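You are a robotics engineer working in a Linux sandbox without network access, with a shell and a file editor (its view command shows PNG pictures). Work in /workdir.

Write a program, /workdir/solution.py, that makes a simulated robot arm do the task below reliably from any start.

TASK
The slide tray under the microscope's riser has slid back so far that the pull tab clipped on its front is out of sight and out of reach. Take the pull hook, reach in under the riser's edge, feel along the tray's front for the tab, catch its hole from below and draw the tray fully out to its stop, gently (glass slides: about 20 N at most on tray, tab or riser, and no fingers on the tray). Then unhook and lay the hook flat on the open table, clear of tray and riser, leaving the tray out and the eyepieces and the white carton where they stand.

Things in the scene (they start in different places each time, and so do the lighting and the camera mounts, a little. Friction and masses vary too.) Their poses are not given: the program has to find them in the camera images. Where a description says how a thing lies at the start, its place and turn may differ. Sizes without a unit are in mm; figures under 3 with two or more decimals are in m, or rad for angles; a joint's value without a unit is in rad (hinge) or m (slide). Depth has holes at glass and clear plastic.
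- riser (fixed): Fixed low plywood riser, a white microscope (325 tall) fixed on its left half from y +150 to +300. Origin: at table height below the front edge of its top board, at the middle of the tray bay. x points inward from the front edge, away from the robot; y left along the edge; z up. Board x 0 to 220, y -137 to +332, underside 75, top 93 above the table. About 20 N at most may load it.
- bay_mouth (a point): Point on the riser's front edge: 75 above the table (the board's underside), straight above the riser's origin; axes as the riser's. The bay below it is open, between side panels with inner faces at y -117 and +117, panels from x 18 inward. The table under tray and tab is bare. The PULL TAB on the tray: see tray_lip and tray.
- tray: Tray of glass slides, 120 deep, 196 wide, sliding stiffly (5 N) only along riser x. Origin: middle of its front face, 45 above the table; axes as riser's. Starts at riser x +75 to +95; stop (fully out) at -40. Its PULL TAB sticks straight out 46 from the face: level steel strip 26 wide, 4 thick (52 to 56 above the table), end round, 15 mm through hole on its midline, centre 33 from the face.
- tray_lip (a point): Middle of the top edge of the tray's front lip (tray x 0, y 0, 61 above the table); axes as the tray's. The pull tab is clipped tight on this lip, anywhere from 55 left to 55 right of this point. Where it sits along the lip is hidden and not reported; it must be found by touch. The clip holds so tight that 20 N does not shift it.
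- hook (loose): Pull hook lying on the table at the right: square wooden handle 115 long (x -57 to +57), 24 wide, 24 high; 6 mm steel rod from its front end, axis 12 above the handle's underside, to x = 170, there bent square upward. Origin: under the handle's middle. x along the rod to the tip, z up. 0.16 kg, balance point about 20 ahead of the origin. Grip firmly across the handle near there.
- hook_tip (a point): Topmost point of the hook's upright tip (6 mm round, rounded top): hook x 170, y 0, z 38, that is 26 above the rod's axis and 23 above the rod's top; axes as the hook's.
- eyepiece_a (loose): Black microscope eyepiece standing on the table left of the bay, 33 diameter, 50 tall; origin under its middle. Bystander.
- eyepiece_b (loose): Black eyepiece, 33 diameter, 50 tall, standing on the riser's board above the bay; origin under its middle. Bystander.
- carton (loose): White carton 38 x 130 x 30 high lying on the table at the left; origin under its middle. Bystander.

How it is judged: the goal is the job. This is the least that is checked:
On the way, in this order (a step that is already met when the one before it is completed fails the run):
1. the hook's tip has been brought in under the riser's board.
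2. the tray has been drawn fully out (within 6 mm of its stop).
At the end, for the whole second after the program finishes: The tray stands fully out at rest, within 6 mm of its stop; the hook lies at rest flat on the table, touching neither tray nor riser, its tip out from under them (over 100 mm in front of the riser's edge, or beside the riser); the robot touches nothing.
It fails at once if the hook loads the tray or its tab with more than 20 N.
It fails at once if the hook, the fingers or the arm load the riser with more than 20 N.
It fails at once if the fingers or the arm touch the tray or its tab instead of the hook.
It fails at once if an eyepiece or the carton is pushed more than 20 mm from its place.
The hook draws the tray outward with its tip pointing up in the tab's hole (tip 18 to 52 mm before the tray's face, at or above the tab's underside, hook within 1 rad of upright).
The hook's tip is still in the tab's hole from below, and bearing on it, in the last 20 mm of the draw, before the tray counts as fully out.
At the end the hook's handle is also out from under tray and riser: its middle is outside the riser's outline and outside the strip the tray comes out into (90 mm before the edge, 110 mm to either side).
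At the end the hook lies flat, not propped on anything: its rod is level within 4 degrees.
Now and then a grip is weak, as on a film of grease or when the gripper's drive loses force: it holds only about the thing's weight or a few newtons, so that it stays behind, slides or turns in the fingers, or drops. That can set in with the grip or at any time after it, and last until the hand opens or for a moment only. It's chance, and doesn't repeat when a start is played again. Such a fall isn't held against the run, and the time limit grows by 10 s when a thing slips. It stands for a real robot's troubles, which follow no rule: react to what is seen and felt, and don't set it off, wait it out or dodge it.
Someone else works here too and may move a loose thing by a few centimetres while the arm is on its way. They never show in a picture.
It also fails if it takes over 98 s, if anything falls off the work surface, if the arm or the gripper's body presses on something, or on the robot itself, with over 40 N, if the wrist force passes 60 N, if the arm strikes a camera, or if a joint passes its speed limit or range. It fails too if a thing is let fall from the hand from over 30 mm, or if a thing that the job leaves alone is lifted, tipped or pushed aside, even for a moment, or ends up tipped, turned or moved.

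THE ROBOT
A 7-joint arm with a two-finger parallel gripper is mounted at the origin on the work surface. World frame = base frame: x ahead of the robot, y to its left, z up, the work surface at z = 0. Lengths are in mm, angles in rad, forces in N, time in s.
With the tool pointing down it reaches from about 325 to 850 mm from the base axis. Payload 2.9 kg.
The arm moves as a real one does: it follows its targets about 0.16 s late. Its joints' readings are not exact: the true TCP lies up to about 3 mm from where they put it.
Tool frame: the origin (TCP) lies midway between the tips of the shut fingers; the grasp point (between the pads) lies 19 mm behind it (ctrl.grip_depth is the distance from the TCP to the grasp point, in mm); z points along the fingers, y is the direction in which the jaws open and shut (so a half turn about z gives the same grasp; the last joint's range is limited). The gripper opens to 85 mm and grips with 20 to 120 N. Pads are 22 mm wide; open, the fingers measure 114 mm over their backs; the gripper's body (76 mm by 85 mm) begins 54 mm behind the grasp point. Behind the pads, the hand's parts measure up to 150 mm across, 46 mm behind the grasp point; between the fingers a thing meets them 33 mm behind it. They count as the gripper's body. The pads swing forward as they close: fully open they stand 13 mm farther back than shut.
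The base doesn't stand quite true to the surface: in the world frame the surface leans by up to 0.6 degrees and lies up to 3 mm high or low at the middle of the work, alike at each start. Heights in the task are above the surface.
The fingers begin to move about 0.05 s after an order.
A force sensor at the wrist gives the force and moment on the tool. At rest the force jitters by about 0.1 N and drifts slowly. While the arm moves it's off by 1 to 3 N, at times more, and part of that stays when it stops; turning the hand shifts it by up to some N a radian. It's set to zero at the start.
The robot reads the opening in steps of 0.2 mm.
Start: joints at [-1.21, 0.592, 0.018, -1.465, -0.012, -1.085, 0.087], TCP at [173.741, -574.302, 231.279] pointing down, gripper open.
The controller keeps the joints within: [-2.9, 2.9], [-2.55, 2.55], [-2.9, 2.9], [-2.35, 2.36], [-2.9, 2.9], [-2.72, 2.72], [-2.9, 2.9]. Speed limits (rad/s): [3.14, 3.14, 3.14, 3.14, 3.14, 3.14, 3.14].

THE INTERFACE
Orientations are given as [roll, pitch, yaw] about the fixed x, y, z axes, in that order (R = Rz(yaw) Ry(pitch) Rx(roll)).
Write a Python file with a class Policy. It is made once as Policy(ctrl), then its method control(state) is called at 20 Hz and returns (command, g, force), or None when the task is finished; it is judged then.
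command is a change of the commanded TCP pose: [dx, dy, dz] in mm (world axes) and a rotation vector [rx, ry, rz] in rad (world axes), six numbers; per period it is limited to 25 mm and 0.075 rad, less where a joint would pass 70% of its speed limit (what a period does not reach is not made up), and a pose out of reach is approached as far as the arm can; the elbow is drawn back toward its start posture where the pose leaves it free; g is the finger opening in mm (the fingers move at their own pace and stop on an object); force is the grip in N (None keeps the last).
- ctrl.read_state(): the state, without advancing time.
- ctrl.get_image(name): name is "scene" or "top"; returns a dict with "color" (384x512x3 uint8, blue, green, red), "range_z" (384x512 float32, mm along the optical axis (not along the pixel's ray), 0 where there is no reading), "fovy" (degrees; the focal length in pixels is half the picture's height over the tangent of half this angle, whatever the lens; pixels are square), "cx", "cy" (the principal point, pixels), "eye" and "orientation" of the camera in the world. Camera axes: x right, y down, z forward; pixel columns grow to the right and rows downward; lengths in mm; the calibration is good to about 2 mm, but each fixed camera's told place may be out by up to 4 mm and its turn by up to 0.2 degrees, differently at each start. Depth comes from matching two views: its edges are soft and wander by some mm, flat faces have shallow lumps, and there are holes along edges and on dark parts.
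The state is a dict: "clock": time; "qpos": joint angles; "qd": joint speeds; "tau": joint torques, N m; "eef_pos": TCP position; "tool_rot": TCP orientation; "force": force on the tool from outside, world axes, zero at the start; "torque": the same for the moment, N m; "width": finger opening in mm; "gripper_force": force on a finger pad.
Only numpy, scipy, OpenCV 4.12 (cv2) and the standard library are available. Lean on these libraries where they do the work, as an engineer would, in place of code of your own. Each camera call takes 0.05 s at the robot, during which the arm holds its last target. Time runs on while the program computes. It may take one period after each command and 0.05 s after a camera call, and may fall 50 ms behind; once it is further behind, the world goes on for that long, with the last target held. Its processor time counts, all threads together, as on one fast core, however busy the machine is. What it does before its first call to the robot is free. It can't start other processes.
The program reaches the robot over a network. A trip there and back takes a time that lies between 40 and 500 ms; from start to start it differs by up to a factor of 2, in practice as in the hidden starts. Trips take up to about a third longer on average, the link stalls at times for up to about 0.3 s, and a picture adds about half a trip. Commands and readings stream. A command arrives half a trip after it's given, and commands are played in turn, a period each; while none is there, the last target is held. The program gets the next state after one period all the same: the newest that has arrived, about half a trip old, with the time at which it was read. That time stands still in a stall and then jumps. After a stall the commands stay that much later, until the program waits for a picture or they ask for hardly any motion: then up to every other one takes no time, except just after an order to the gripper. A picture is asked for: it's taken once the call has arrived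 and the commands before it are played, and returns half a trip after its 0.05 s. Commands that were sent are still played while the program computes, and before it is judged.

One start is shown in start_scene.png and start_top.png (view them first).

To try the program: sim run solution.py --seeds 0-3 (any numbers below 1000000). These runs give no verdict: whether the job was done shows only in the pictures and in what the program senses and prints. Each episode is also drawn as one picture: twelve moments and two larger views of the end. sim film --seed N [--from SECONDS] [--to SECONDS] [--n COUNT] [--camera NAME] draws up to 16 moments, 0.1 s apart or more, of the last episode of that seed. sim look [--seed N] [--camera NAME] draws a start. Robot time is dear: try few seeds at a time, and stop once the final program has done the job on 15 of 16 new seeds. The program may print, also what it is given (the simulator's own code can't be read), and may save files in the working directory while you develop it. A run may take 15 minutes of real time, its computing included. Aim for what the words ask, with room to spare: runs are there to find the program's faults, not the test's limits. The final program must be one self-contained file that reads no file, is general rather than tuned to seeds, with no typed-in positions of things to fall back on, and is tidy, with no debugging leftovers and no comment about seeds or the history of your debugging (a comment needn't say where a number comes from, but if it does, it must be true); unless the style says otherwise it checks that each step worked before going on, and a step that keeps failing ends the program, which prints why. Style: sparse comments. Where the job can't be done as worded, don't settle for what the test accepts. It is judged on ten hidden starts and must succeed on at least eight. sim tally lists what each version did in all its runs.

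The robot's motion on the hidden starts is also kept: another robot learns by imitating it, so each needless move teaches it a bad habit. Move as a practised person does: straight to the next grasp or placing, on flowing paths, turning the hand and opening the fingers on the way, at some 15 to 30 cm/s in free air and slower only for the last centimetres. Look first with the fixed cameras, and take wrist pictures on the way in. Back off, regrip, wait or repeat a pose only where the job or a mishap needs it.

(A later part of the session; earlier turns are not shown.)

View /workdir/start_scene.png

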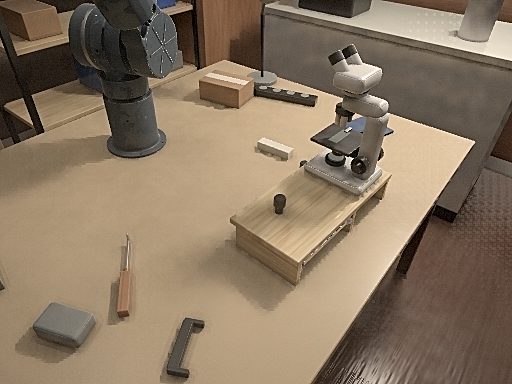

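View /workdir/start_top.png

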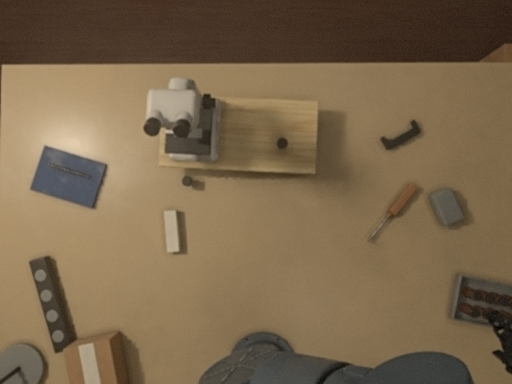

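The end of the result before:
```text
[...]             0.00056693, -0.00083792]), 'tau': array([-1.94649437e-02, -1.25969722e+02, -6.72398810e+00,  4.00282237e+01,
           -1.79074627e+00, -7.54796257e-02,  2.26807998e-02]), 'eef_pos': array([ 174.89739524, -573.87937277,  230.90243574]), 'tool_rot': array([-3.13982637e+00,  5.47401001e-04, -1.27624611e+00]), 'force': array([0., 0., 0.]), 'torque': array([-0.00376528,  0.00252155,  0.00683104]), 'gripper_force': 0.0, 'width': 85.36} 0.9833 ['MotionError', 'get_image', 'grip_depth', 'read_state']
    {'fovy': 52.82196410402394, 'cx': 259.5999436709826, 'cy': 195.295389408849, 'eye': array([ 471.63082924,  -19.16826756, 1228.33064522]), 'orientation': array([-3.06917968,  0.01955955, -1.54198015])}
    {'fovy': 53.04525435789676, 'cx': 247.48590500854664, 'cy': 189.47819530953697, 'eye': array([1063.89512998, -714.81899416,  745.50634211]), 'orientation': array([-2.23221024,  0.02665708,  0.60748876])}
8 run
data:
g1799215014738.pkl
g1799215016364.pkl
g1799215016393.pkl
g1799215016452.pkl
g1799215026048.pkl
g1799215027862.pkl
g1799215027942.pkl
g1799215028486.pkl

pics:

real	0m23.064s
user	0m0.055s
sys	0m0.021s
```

```bash
cd /workdir; cat > v.py <<'E'
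import pickle,glob,numpy as np,cv2
from scipy.spatial.transform import Rotation as Ro
eyes=[489.3,474.45,484.15,497.42,475.13,483.3,511.36,471.63]
D={}
for f in glob.glob('data/g*.pkl'):
    d=pickle.load(open(f,'rb')); i=int(np.argmin(np.abs(np.array(eyes)-d['top']['eye'][0]))); pickle.dump(d,open(f'data/s{i}.pkl','wb')); D[i]=d
for n in('top','scene'):
    ims=[D[i][n]['color'] for i in range(8)]+[np.zeros((384,512,3),np.uint8)]
    cv2.imwrite(f'pics/{n}.png',np.vstack([np.hstack(ims[k*3:k*3+3]) for k in range(3)]))
def cloud(im):
    z=im['range_z'];f=192/np.tan(np.radians(im['fovy'])/2)
    v,u=np.mgrid[:384,:512]
    P=np.stack([(u-im['cx'])/f*z,(v-im['cy'])/f*z,z],-1)
    return P@Ro.from_euler('xyz',im['orientation']).as_matrix().T+im['eye']
o=[]
for n in('top','scene'):
    im=D[0][n];P=cloud(im);h=P[...,2]
    a=cv2.applyColorMap(np.clip((h+10)*2,0,255).astype(np.uint8),cv2.COLORMAP_TURBO);a[im['range_z']==0]=0
    b=cv2.applyColorMap(np.clip((h+10)*12,0,255).astype(np.uint8),cv2.COLORMAP_TURBO);b[im['range_z']==0]=0
    o.append(np.hstack([a,b]))
cv2.imwrite('pics/d.png',cv2.resize(np.vstack(o),None,fx=1.6,fy=1.6,interpolation=0))
print(D[0]['gd'])
E
python3 v.py; rm data/g*
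```

View /workdir/pics/top.png

View /workdir/pics/scene.png

View /workdir/pics/d.png

```text
18.700000000000003
```

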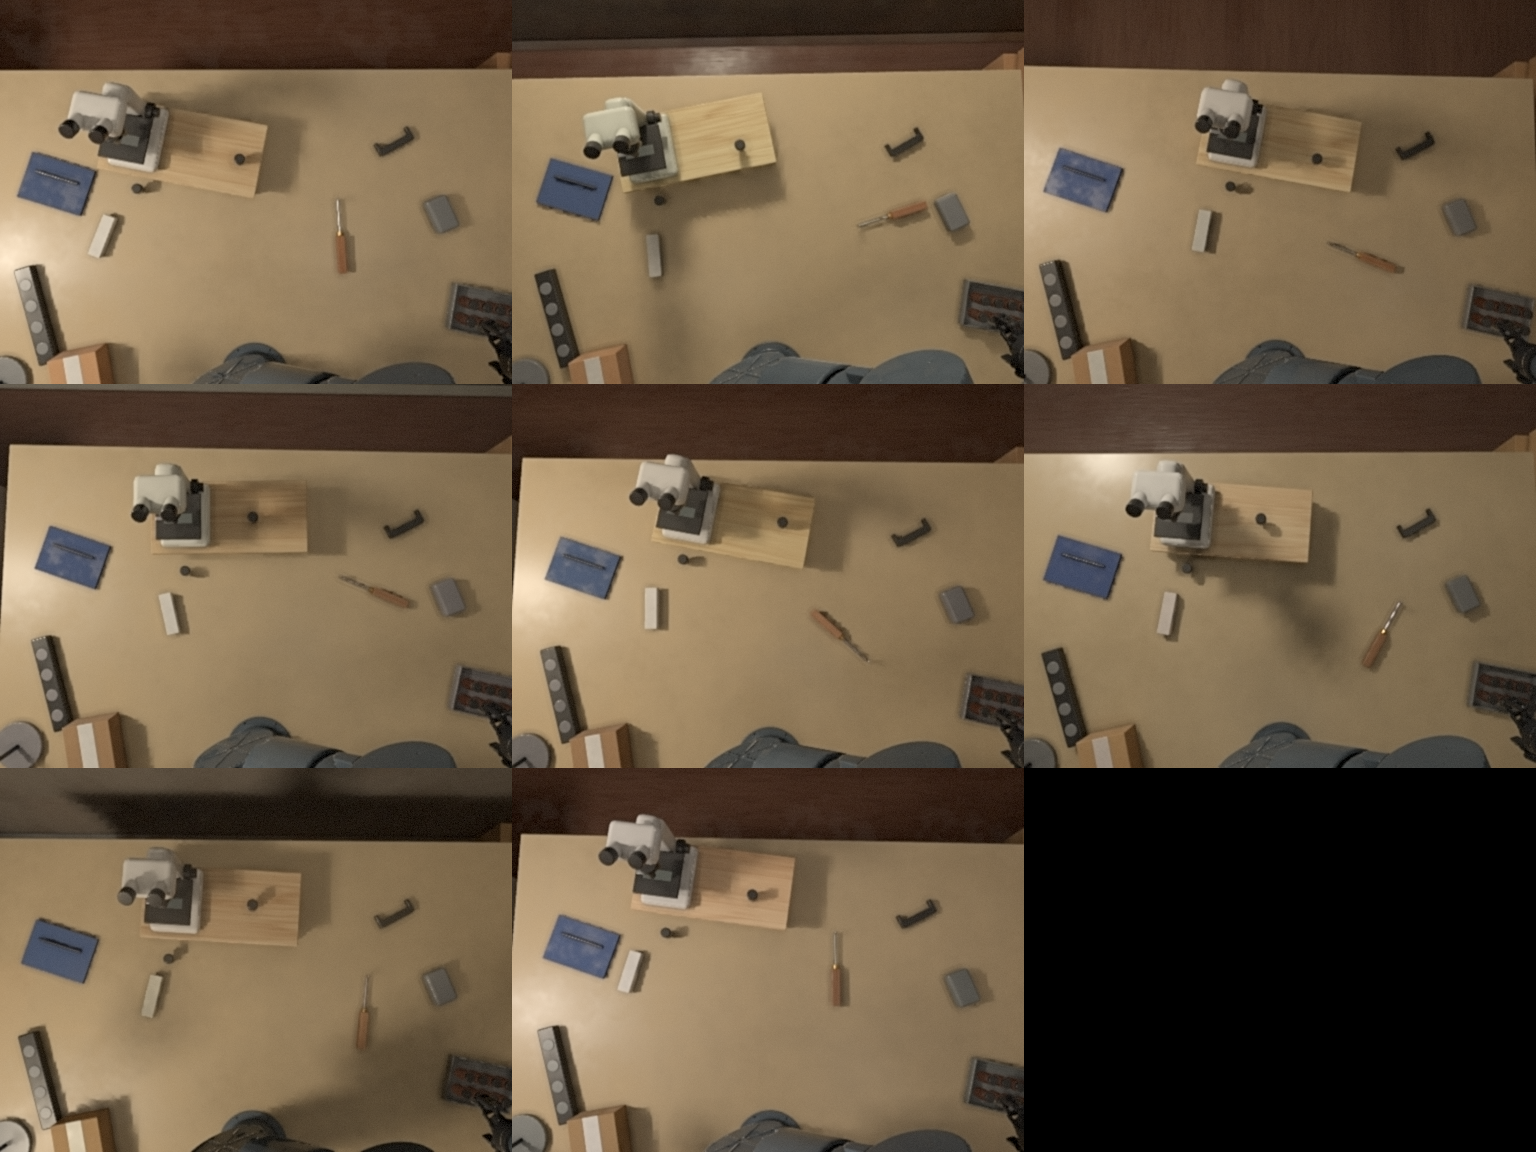

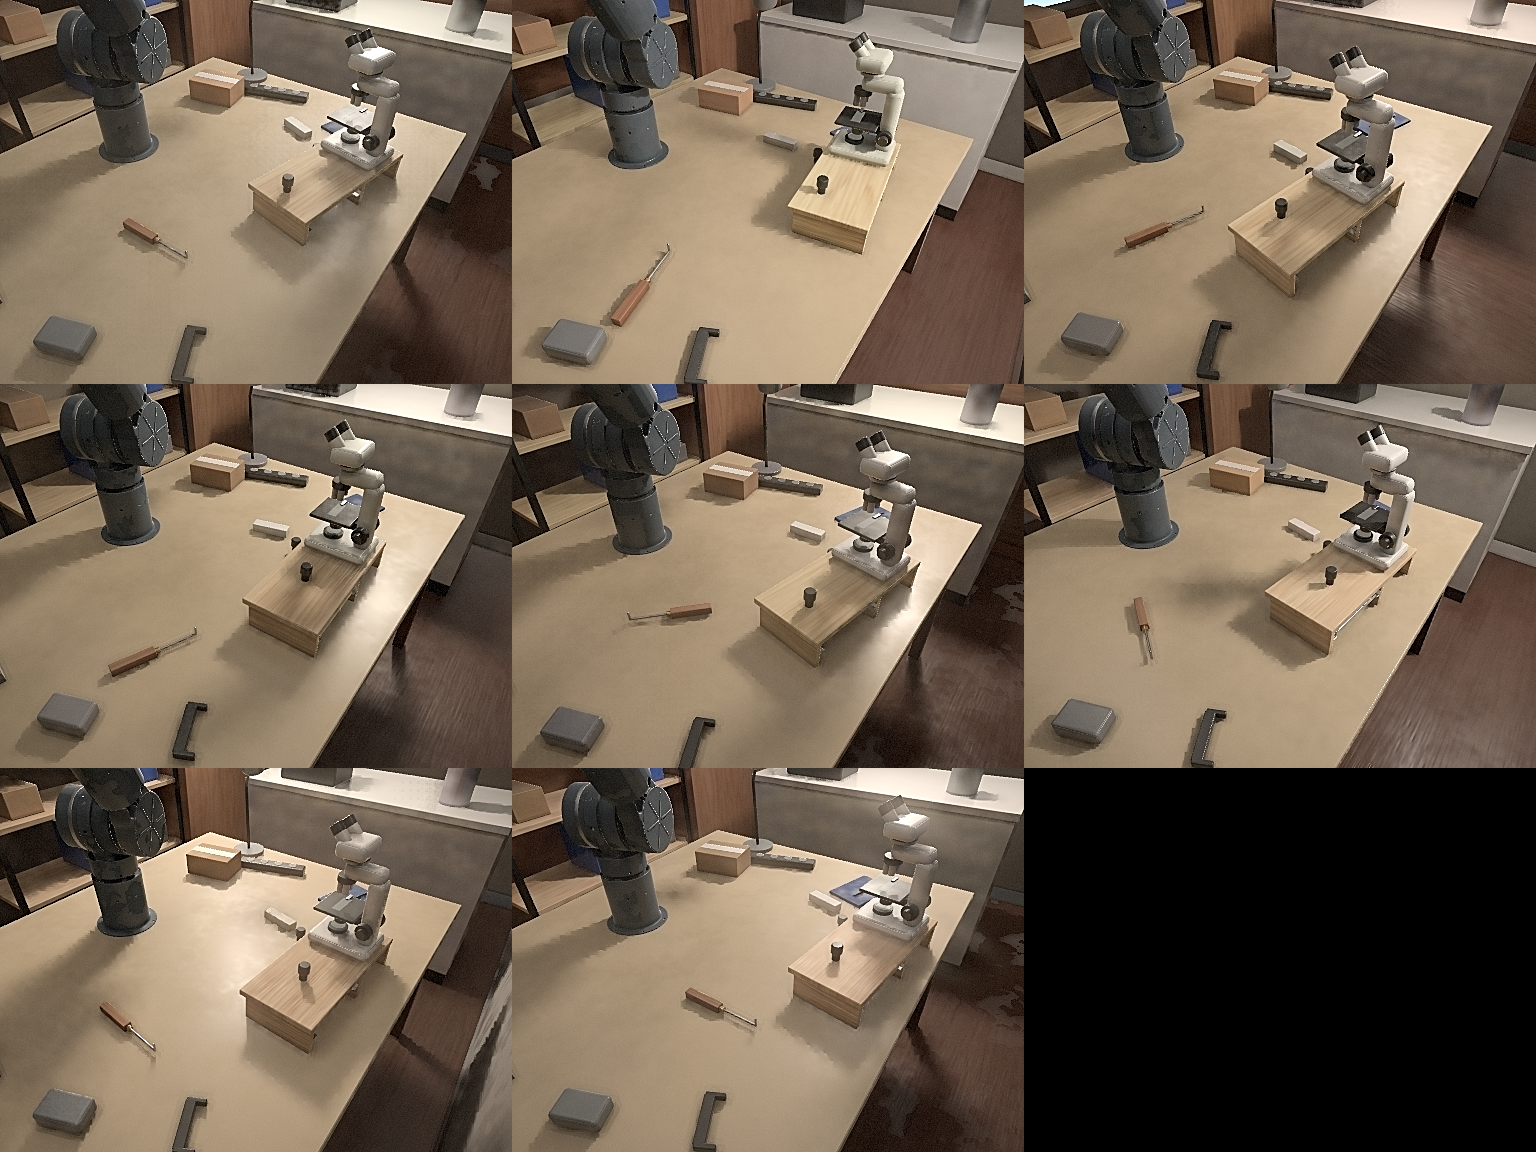

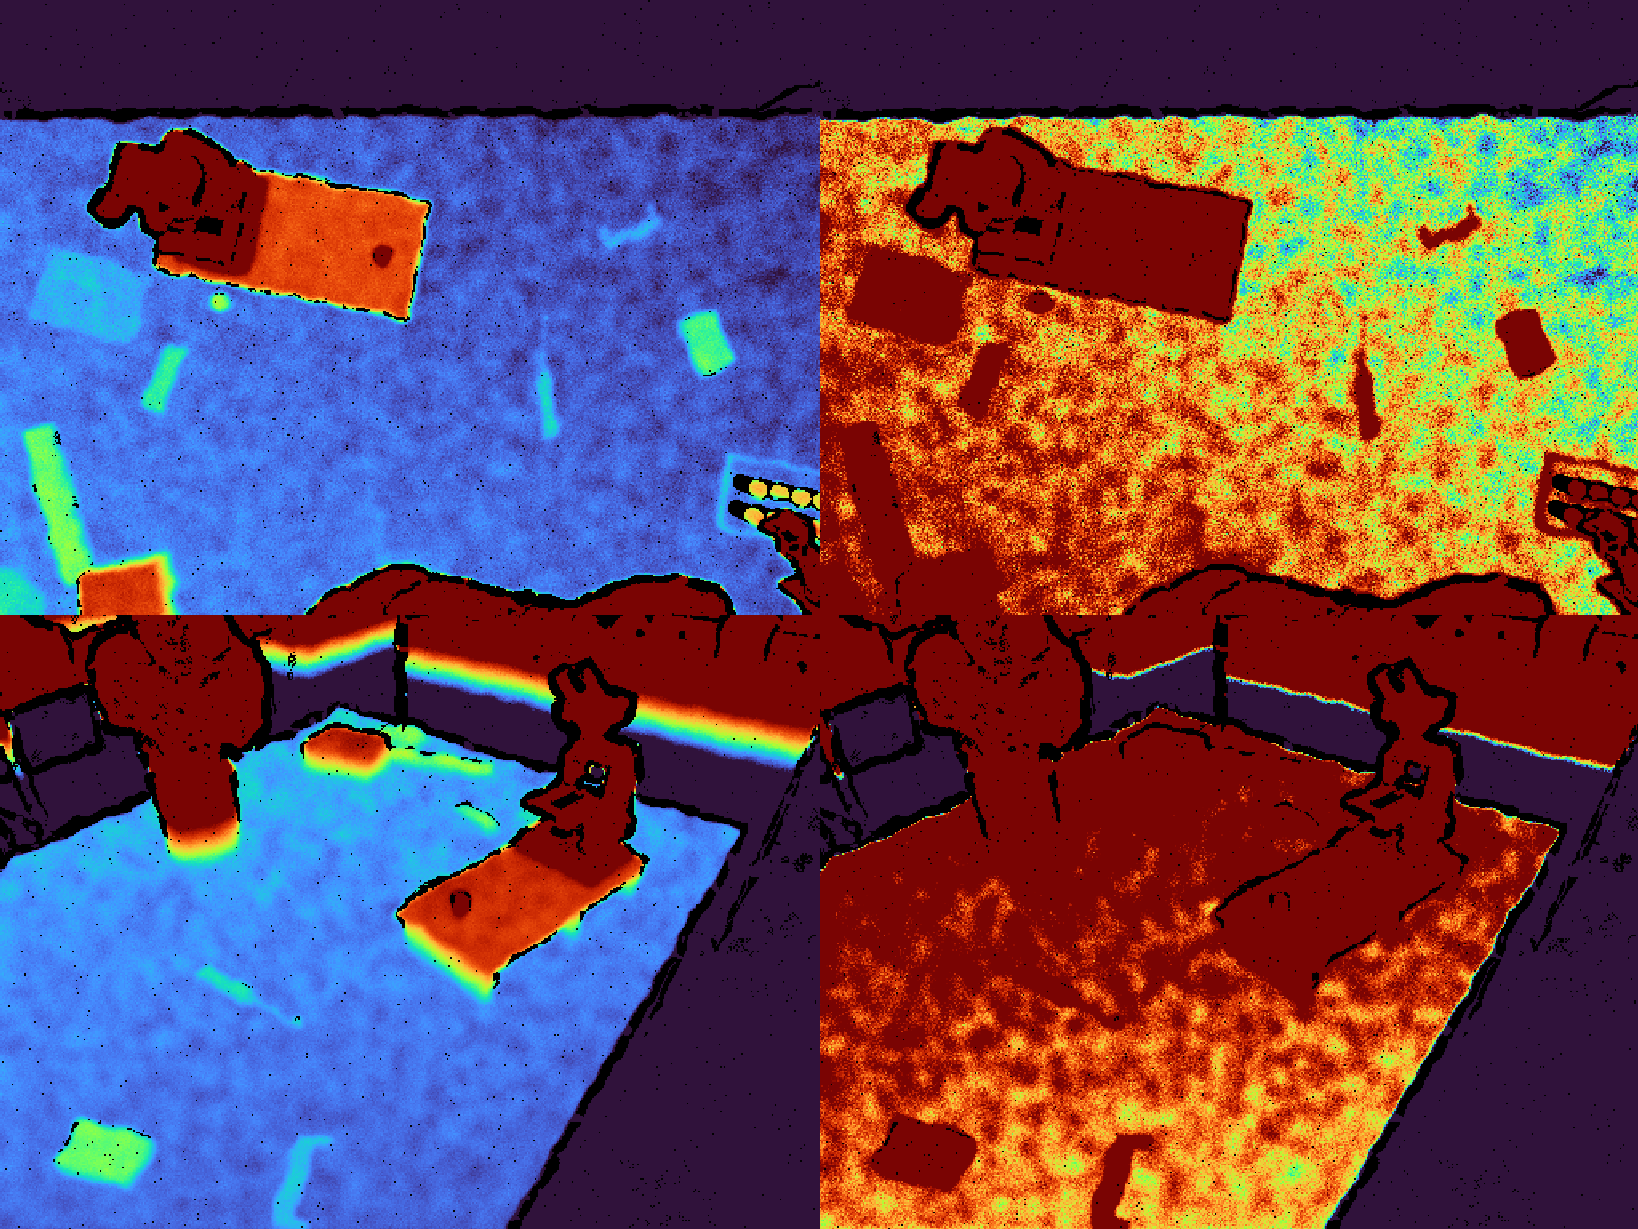

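```bash
cd /workdir; cat > v2.py <<'E'
import pickle,glob,numpy as np,cv2
from scipy.spatial.transform import Rotation as Ro
np.set_printoptions(precision=3,suppress=True)
def cloud(im):
    z=im['range_z'];f=192/np.tan(np.radians(im['fovy'])/2)
    v,u=np.mgrid[:384,:512]
    P=np.stack([(u-im['cx'])/f*z,(v-im['cy'])/f*z,z],-1)
    return P@Ro.from_euler('xyz',im['orientation']).as_matrix().T+im['eye']
T=[];S=[]
for i in range(8):
    d=pickle.load(open(f'data/s{i}.pkl','rb'))
    for n in('top','top2','scene'):
        P=cloud(d[n]);m=(d[n]['range_z']>0)&(abs(P[...,2])<35)&(P[...,0]>150)&(P[...,0]<900)&(abs(P[...,1])<600)
        Q=P[m];A=np.c_[Q[:,0]-500,Q[:,1],np.ones(len(Q))];w=np.ones(len(Q),bool)
        for k in range(5):
            c=np.linalg.lstsq(A[w],Q[w,2],rcond=None)[0];r=Q[:,2]-A@c;w=abs(r)<2.5*r[w].std()
        h=P[...,2]-(P[...,0]-500)*c[0]-P[...,1]*c[1]-c[2]
        b=(abs(h-93)<8)&(P[...,0]>500)&(P[...,0]<1000)&(abs(P[...,1])<400)
        print(i,n,np.degrees(c[:2]),c[2].round(1),r[w].std().round(2),np.median(h[b]).round(1),P[b].mean(0))
    def rect(im,z,x0,x1,y0,y1,s=1):
        X,Y=np.meshgrid(np.arange(x1,x0,-s),np.arange(y1,y0,-s),indexing='ij')
        p=(np.stack([X,Y,X*0+z],-1)-im['eye'])@Ro.from_euler('xyz',im['orientation']).as_matrix();f=192/np.tan(np.radians(im['fovy'])/2)
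        return cv2.remap(im['color'],(p[...,0]/p[...,2]*f+im['cx']).astype('f'),(p[...,1]/p[...,2]*f+im['cy']).astype('f'),cv2.INTER_CUBIC)
    if i<4: T.append(np.hstack([rect(d[n],93,550,950,-300,500) for n in('top','scene')]))
    if i<4: S.append(np.hstack([rect(d[n],20,300,700,-700,100) for n in('top','scene')]))
cv2.imwrite('pics/a.png',np.vstack(T));cv2.imwrite('pics/b.png',np.vstack(S))
E
python3 v2.py; sim look --seed 0 --camera xx
```

View /workdir/pics/a.png

View /workdir/pics/b.png

```text
0 top [-0.38   0.364] 4.9 3.07 92.2 [685.362 131.468  96.655]
0 top2 [-0.41   0.349] 4.8 3.05 92.5 [685.306 131.683  96.773]
0 scene [-0.61   0.442] 11.6 2.41 92.6 [701.737 118.683 103.077]
1 top [-0.424  0.521] -0.3 3.26 92.1 [733.834 152.89   91.574]
1 top2 [-0.42   0.511] -0.4 3.29 92.3 [732.544 152.92   91.6  ]
1 scene [-0.35   0.421] -1.3 2.44 92.3 [751.509 129.812  90.505]
2 top [-0.237  0.28 ] -4.6 3.24 93.0 [704.424 -73.842  87.124]
2 top2 [-0.245  0.284] -4.5 3.28 93.0 [704.999 -74.106  87.111]
2 scene [-0.407  0.545] 7.1 2.48 92.4 [721.411 -90.617  97.18 ]
3 top [-0.43   0.184] 5.1 3.18 92.9 [722.325  30.529  96.425]
3 top2 [-0.402  0.197] 5.2 3.21 92.6 [721.914  30.561  96.345]
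3 scene [-0.357  0.273] 5.5 2.47 92.2 [741.319   8.3    96.165]
4 top [-0.487  0.284] -0.9 3.25 92.8 [724.015  45.704  90.215]
4 top2 [-0.503  0.272] -0.9 3.22 92.7 [724.351  44.2    89.963]
4 scene [-0.524  0.339] 4.7 2.45 92.6 [744.99   33.132  95.282]
5 top [-0.427  0.313] 8.2 3.09 92.2 [713.661  65.076  99.31 ]
5 top2 [-0.409  0.359] 8.2 3.06 92.2 [712.329  64.702  99.334]
5 scene [-0.562  0.235] 5.9 2.43 92.6 [734.081  39.612  96.389]
6 top [-0.354  0.115] 3.9 3.15 93.1 [727.874  23.182  95.729]
6 top2 [-0.357  0.112] 3.9 3.1 92.7 [726.916  24.596  95.274]
6 scene [-0.327  0.255] 6.3 2.45 92.8 [749.162   1.856  97.746]
7 top [-0.208  0.256] 4.7 3.04 91.9 [773.257 111.815  96.189]
7 top2 [-0.267  0.238] 4.6 3.09 92.5 [774.442 110.965  96.227]
7 scene [-0.518  0.348] 5.7 2.48 93.3 [796.3    93.458  96.754]
refused: cameras: scene, top
```

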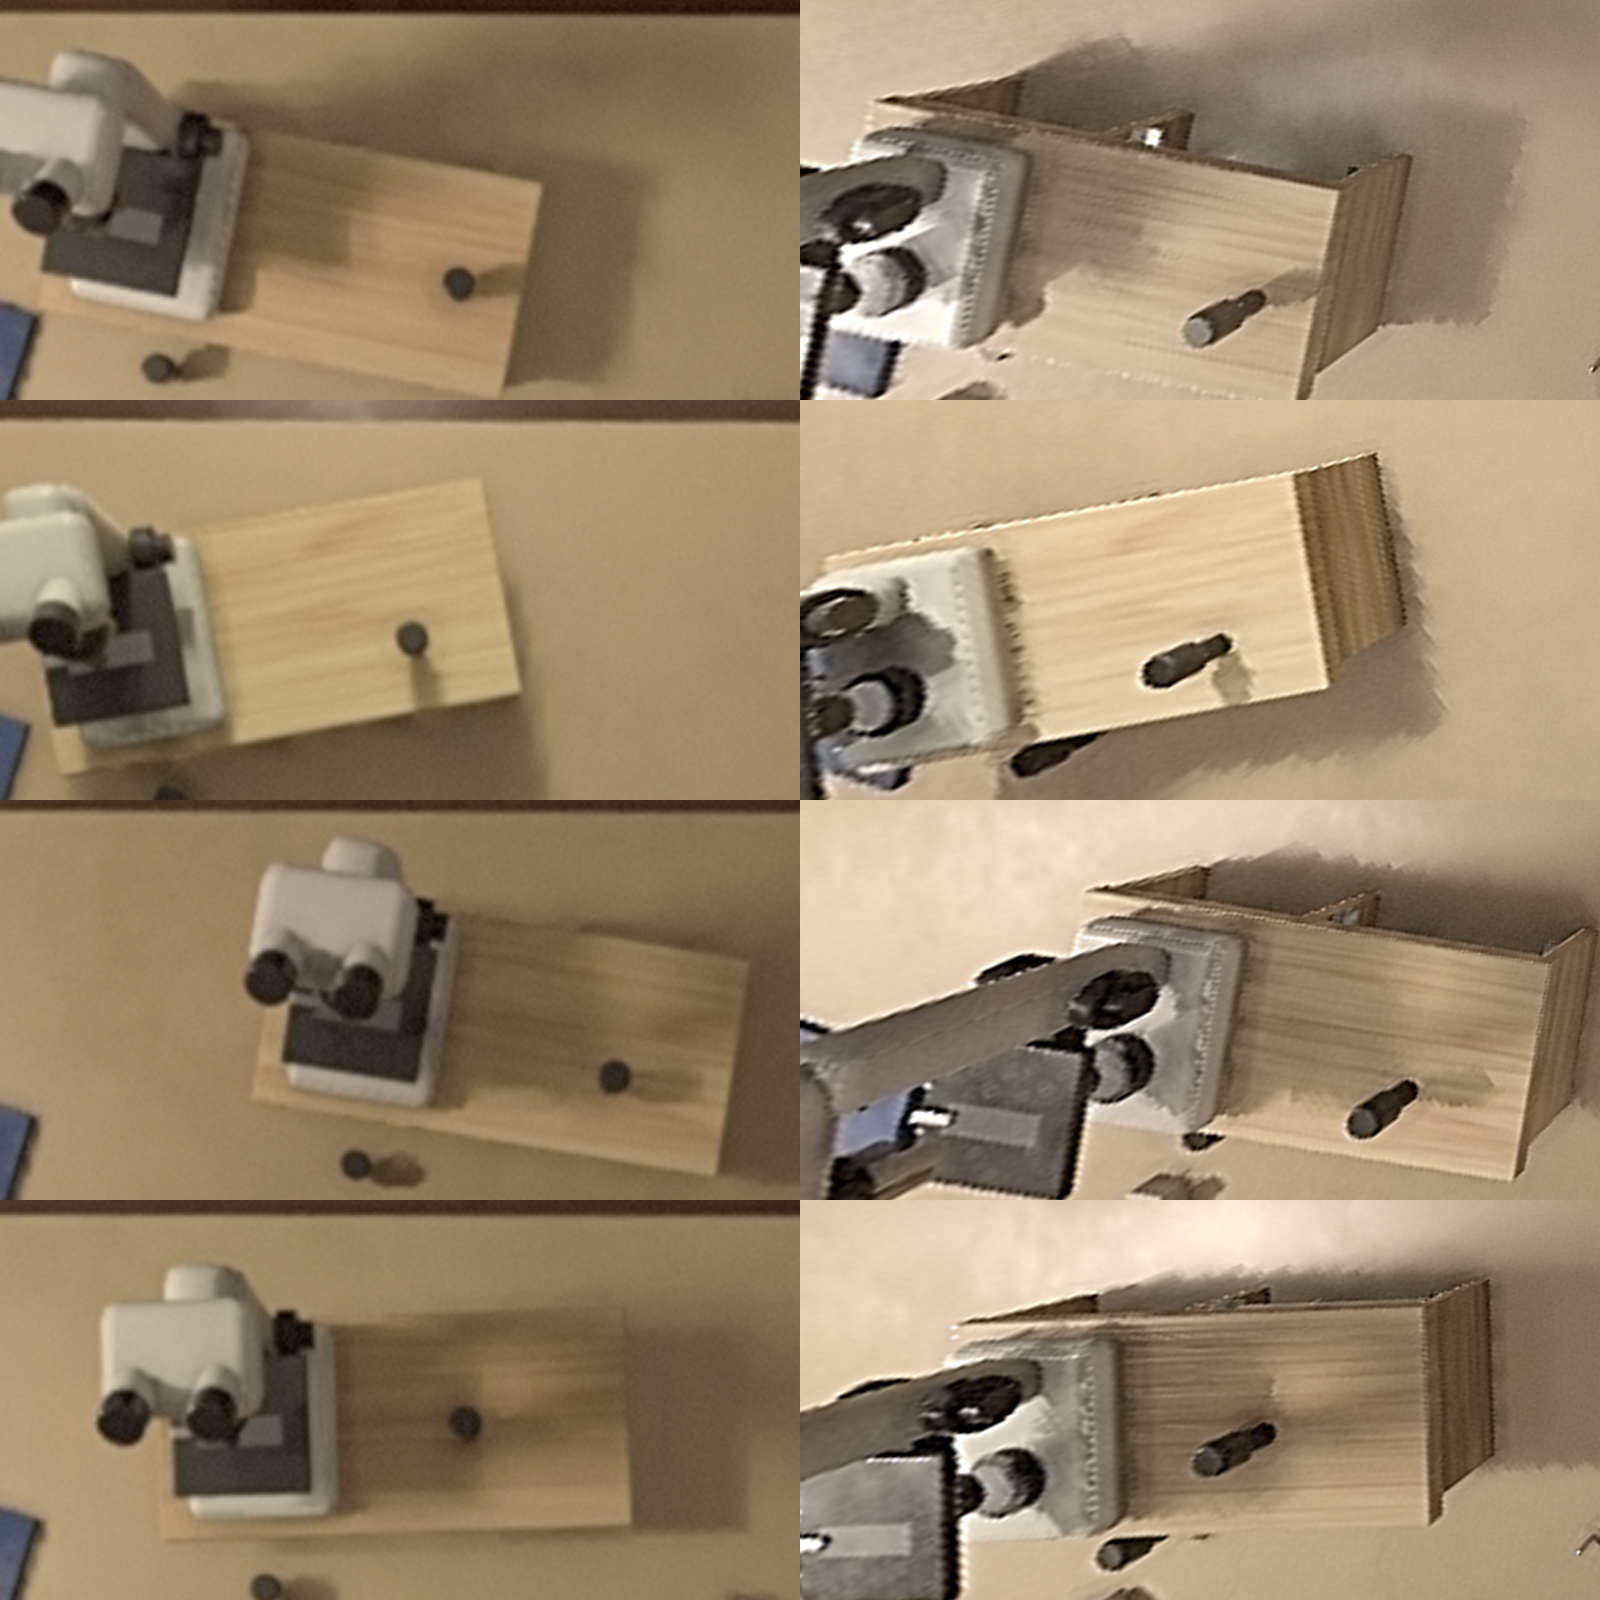

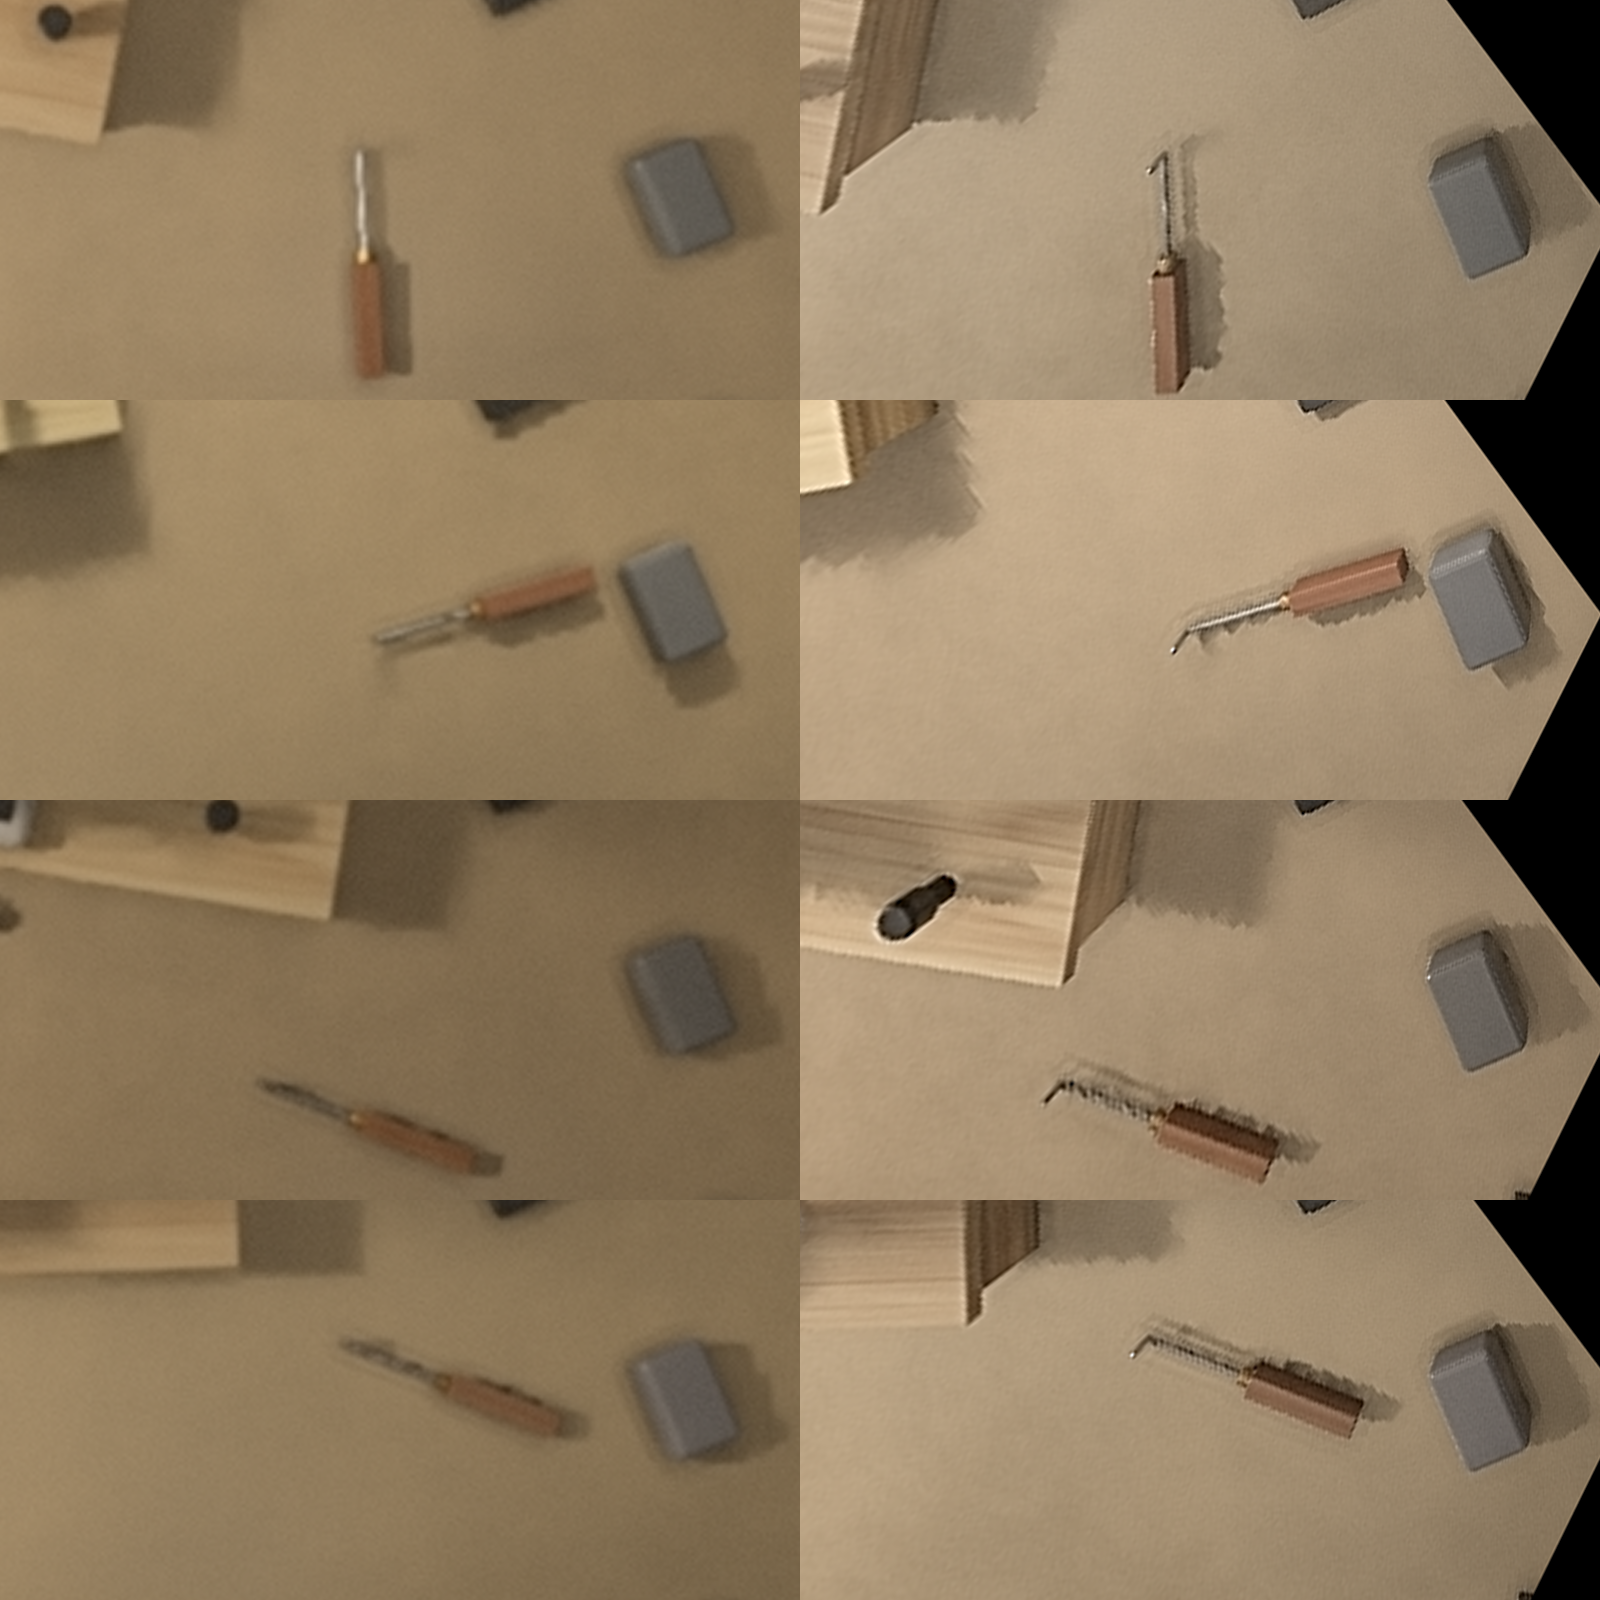

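```bash
cd /workdir; cat > v3.py <<'E'
import pickle,numpy as np,cv2
o=[]
for i in (0,1,2,5,6,7):
    d=pickle.load(open(f'data/s{i}.pkl','rb'));row=[]
    for n in('top','scene'):
        c=cv2.GaussianBlur(d[n]['color'].astype('f'),(0,0),0.7)+4
        r=np.log(c[...,2]/c[...,1]); r-=np.median(r[200:330,150:300])
        row.append(cv2.applyColorMap(np.clip(r*500+50,0,255).astype(np.uint8),cv2.COLORMAP_TURBO))
    o.append(np.hstack(row))
cv2.imwrite('pics/a.png',np.hstack([np.vstack(o[:3]),np.vstack(o[3:])]))
E
python3 v3.py
```

View /workdir/pics/a.png

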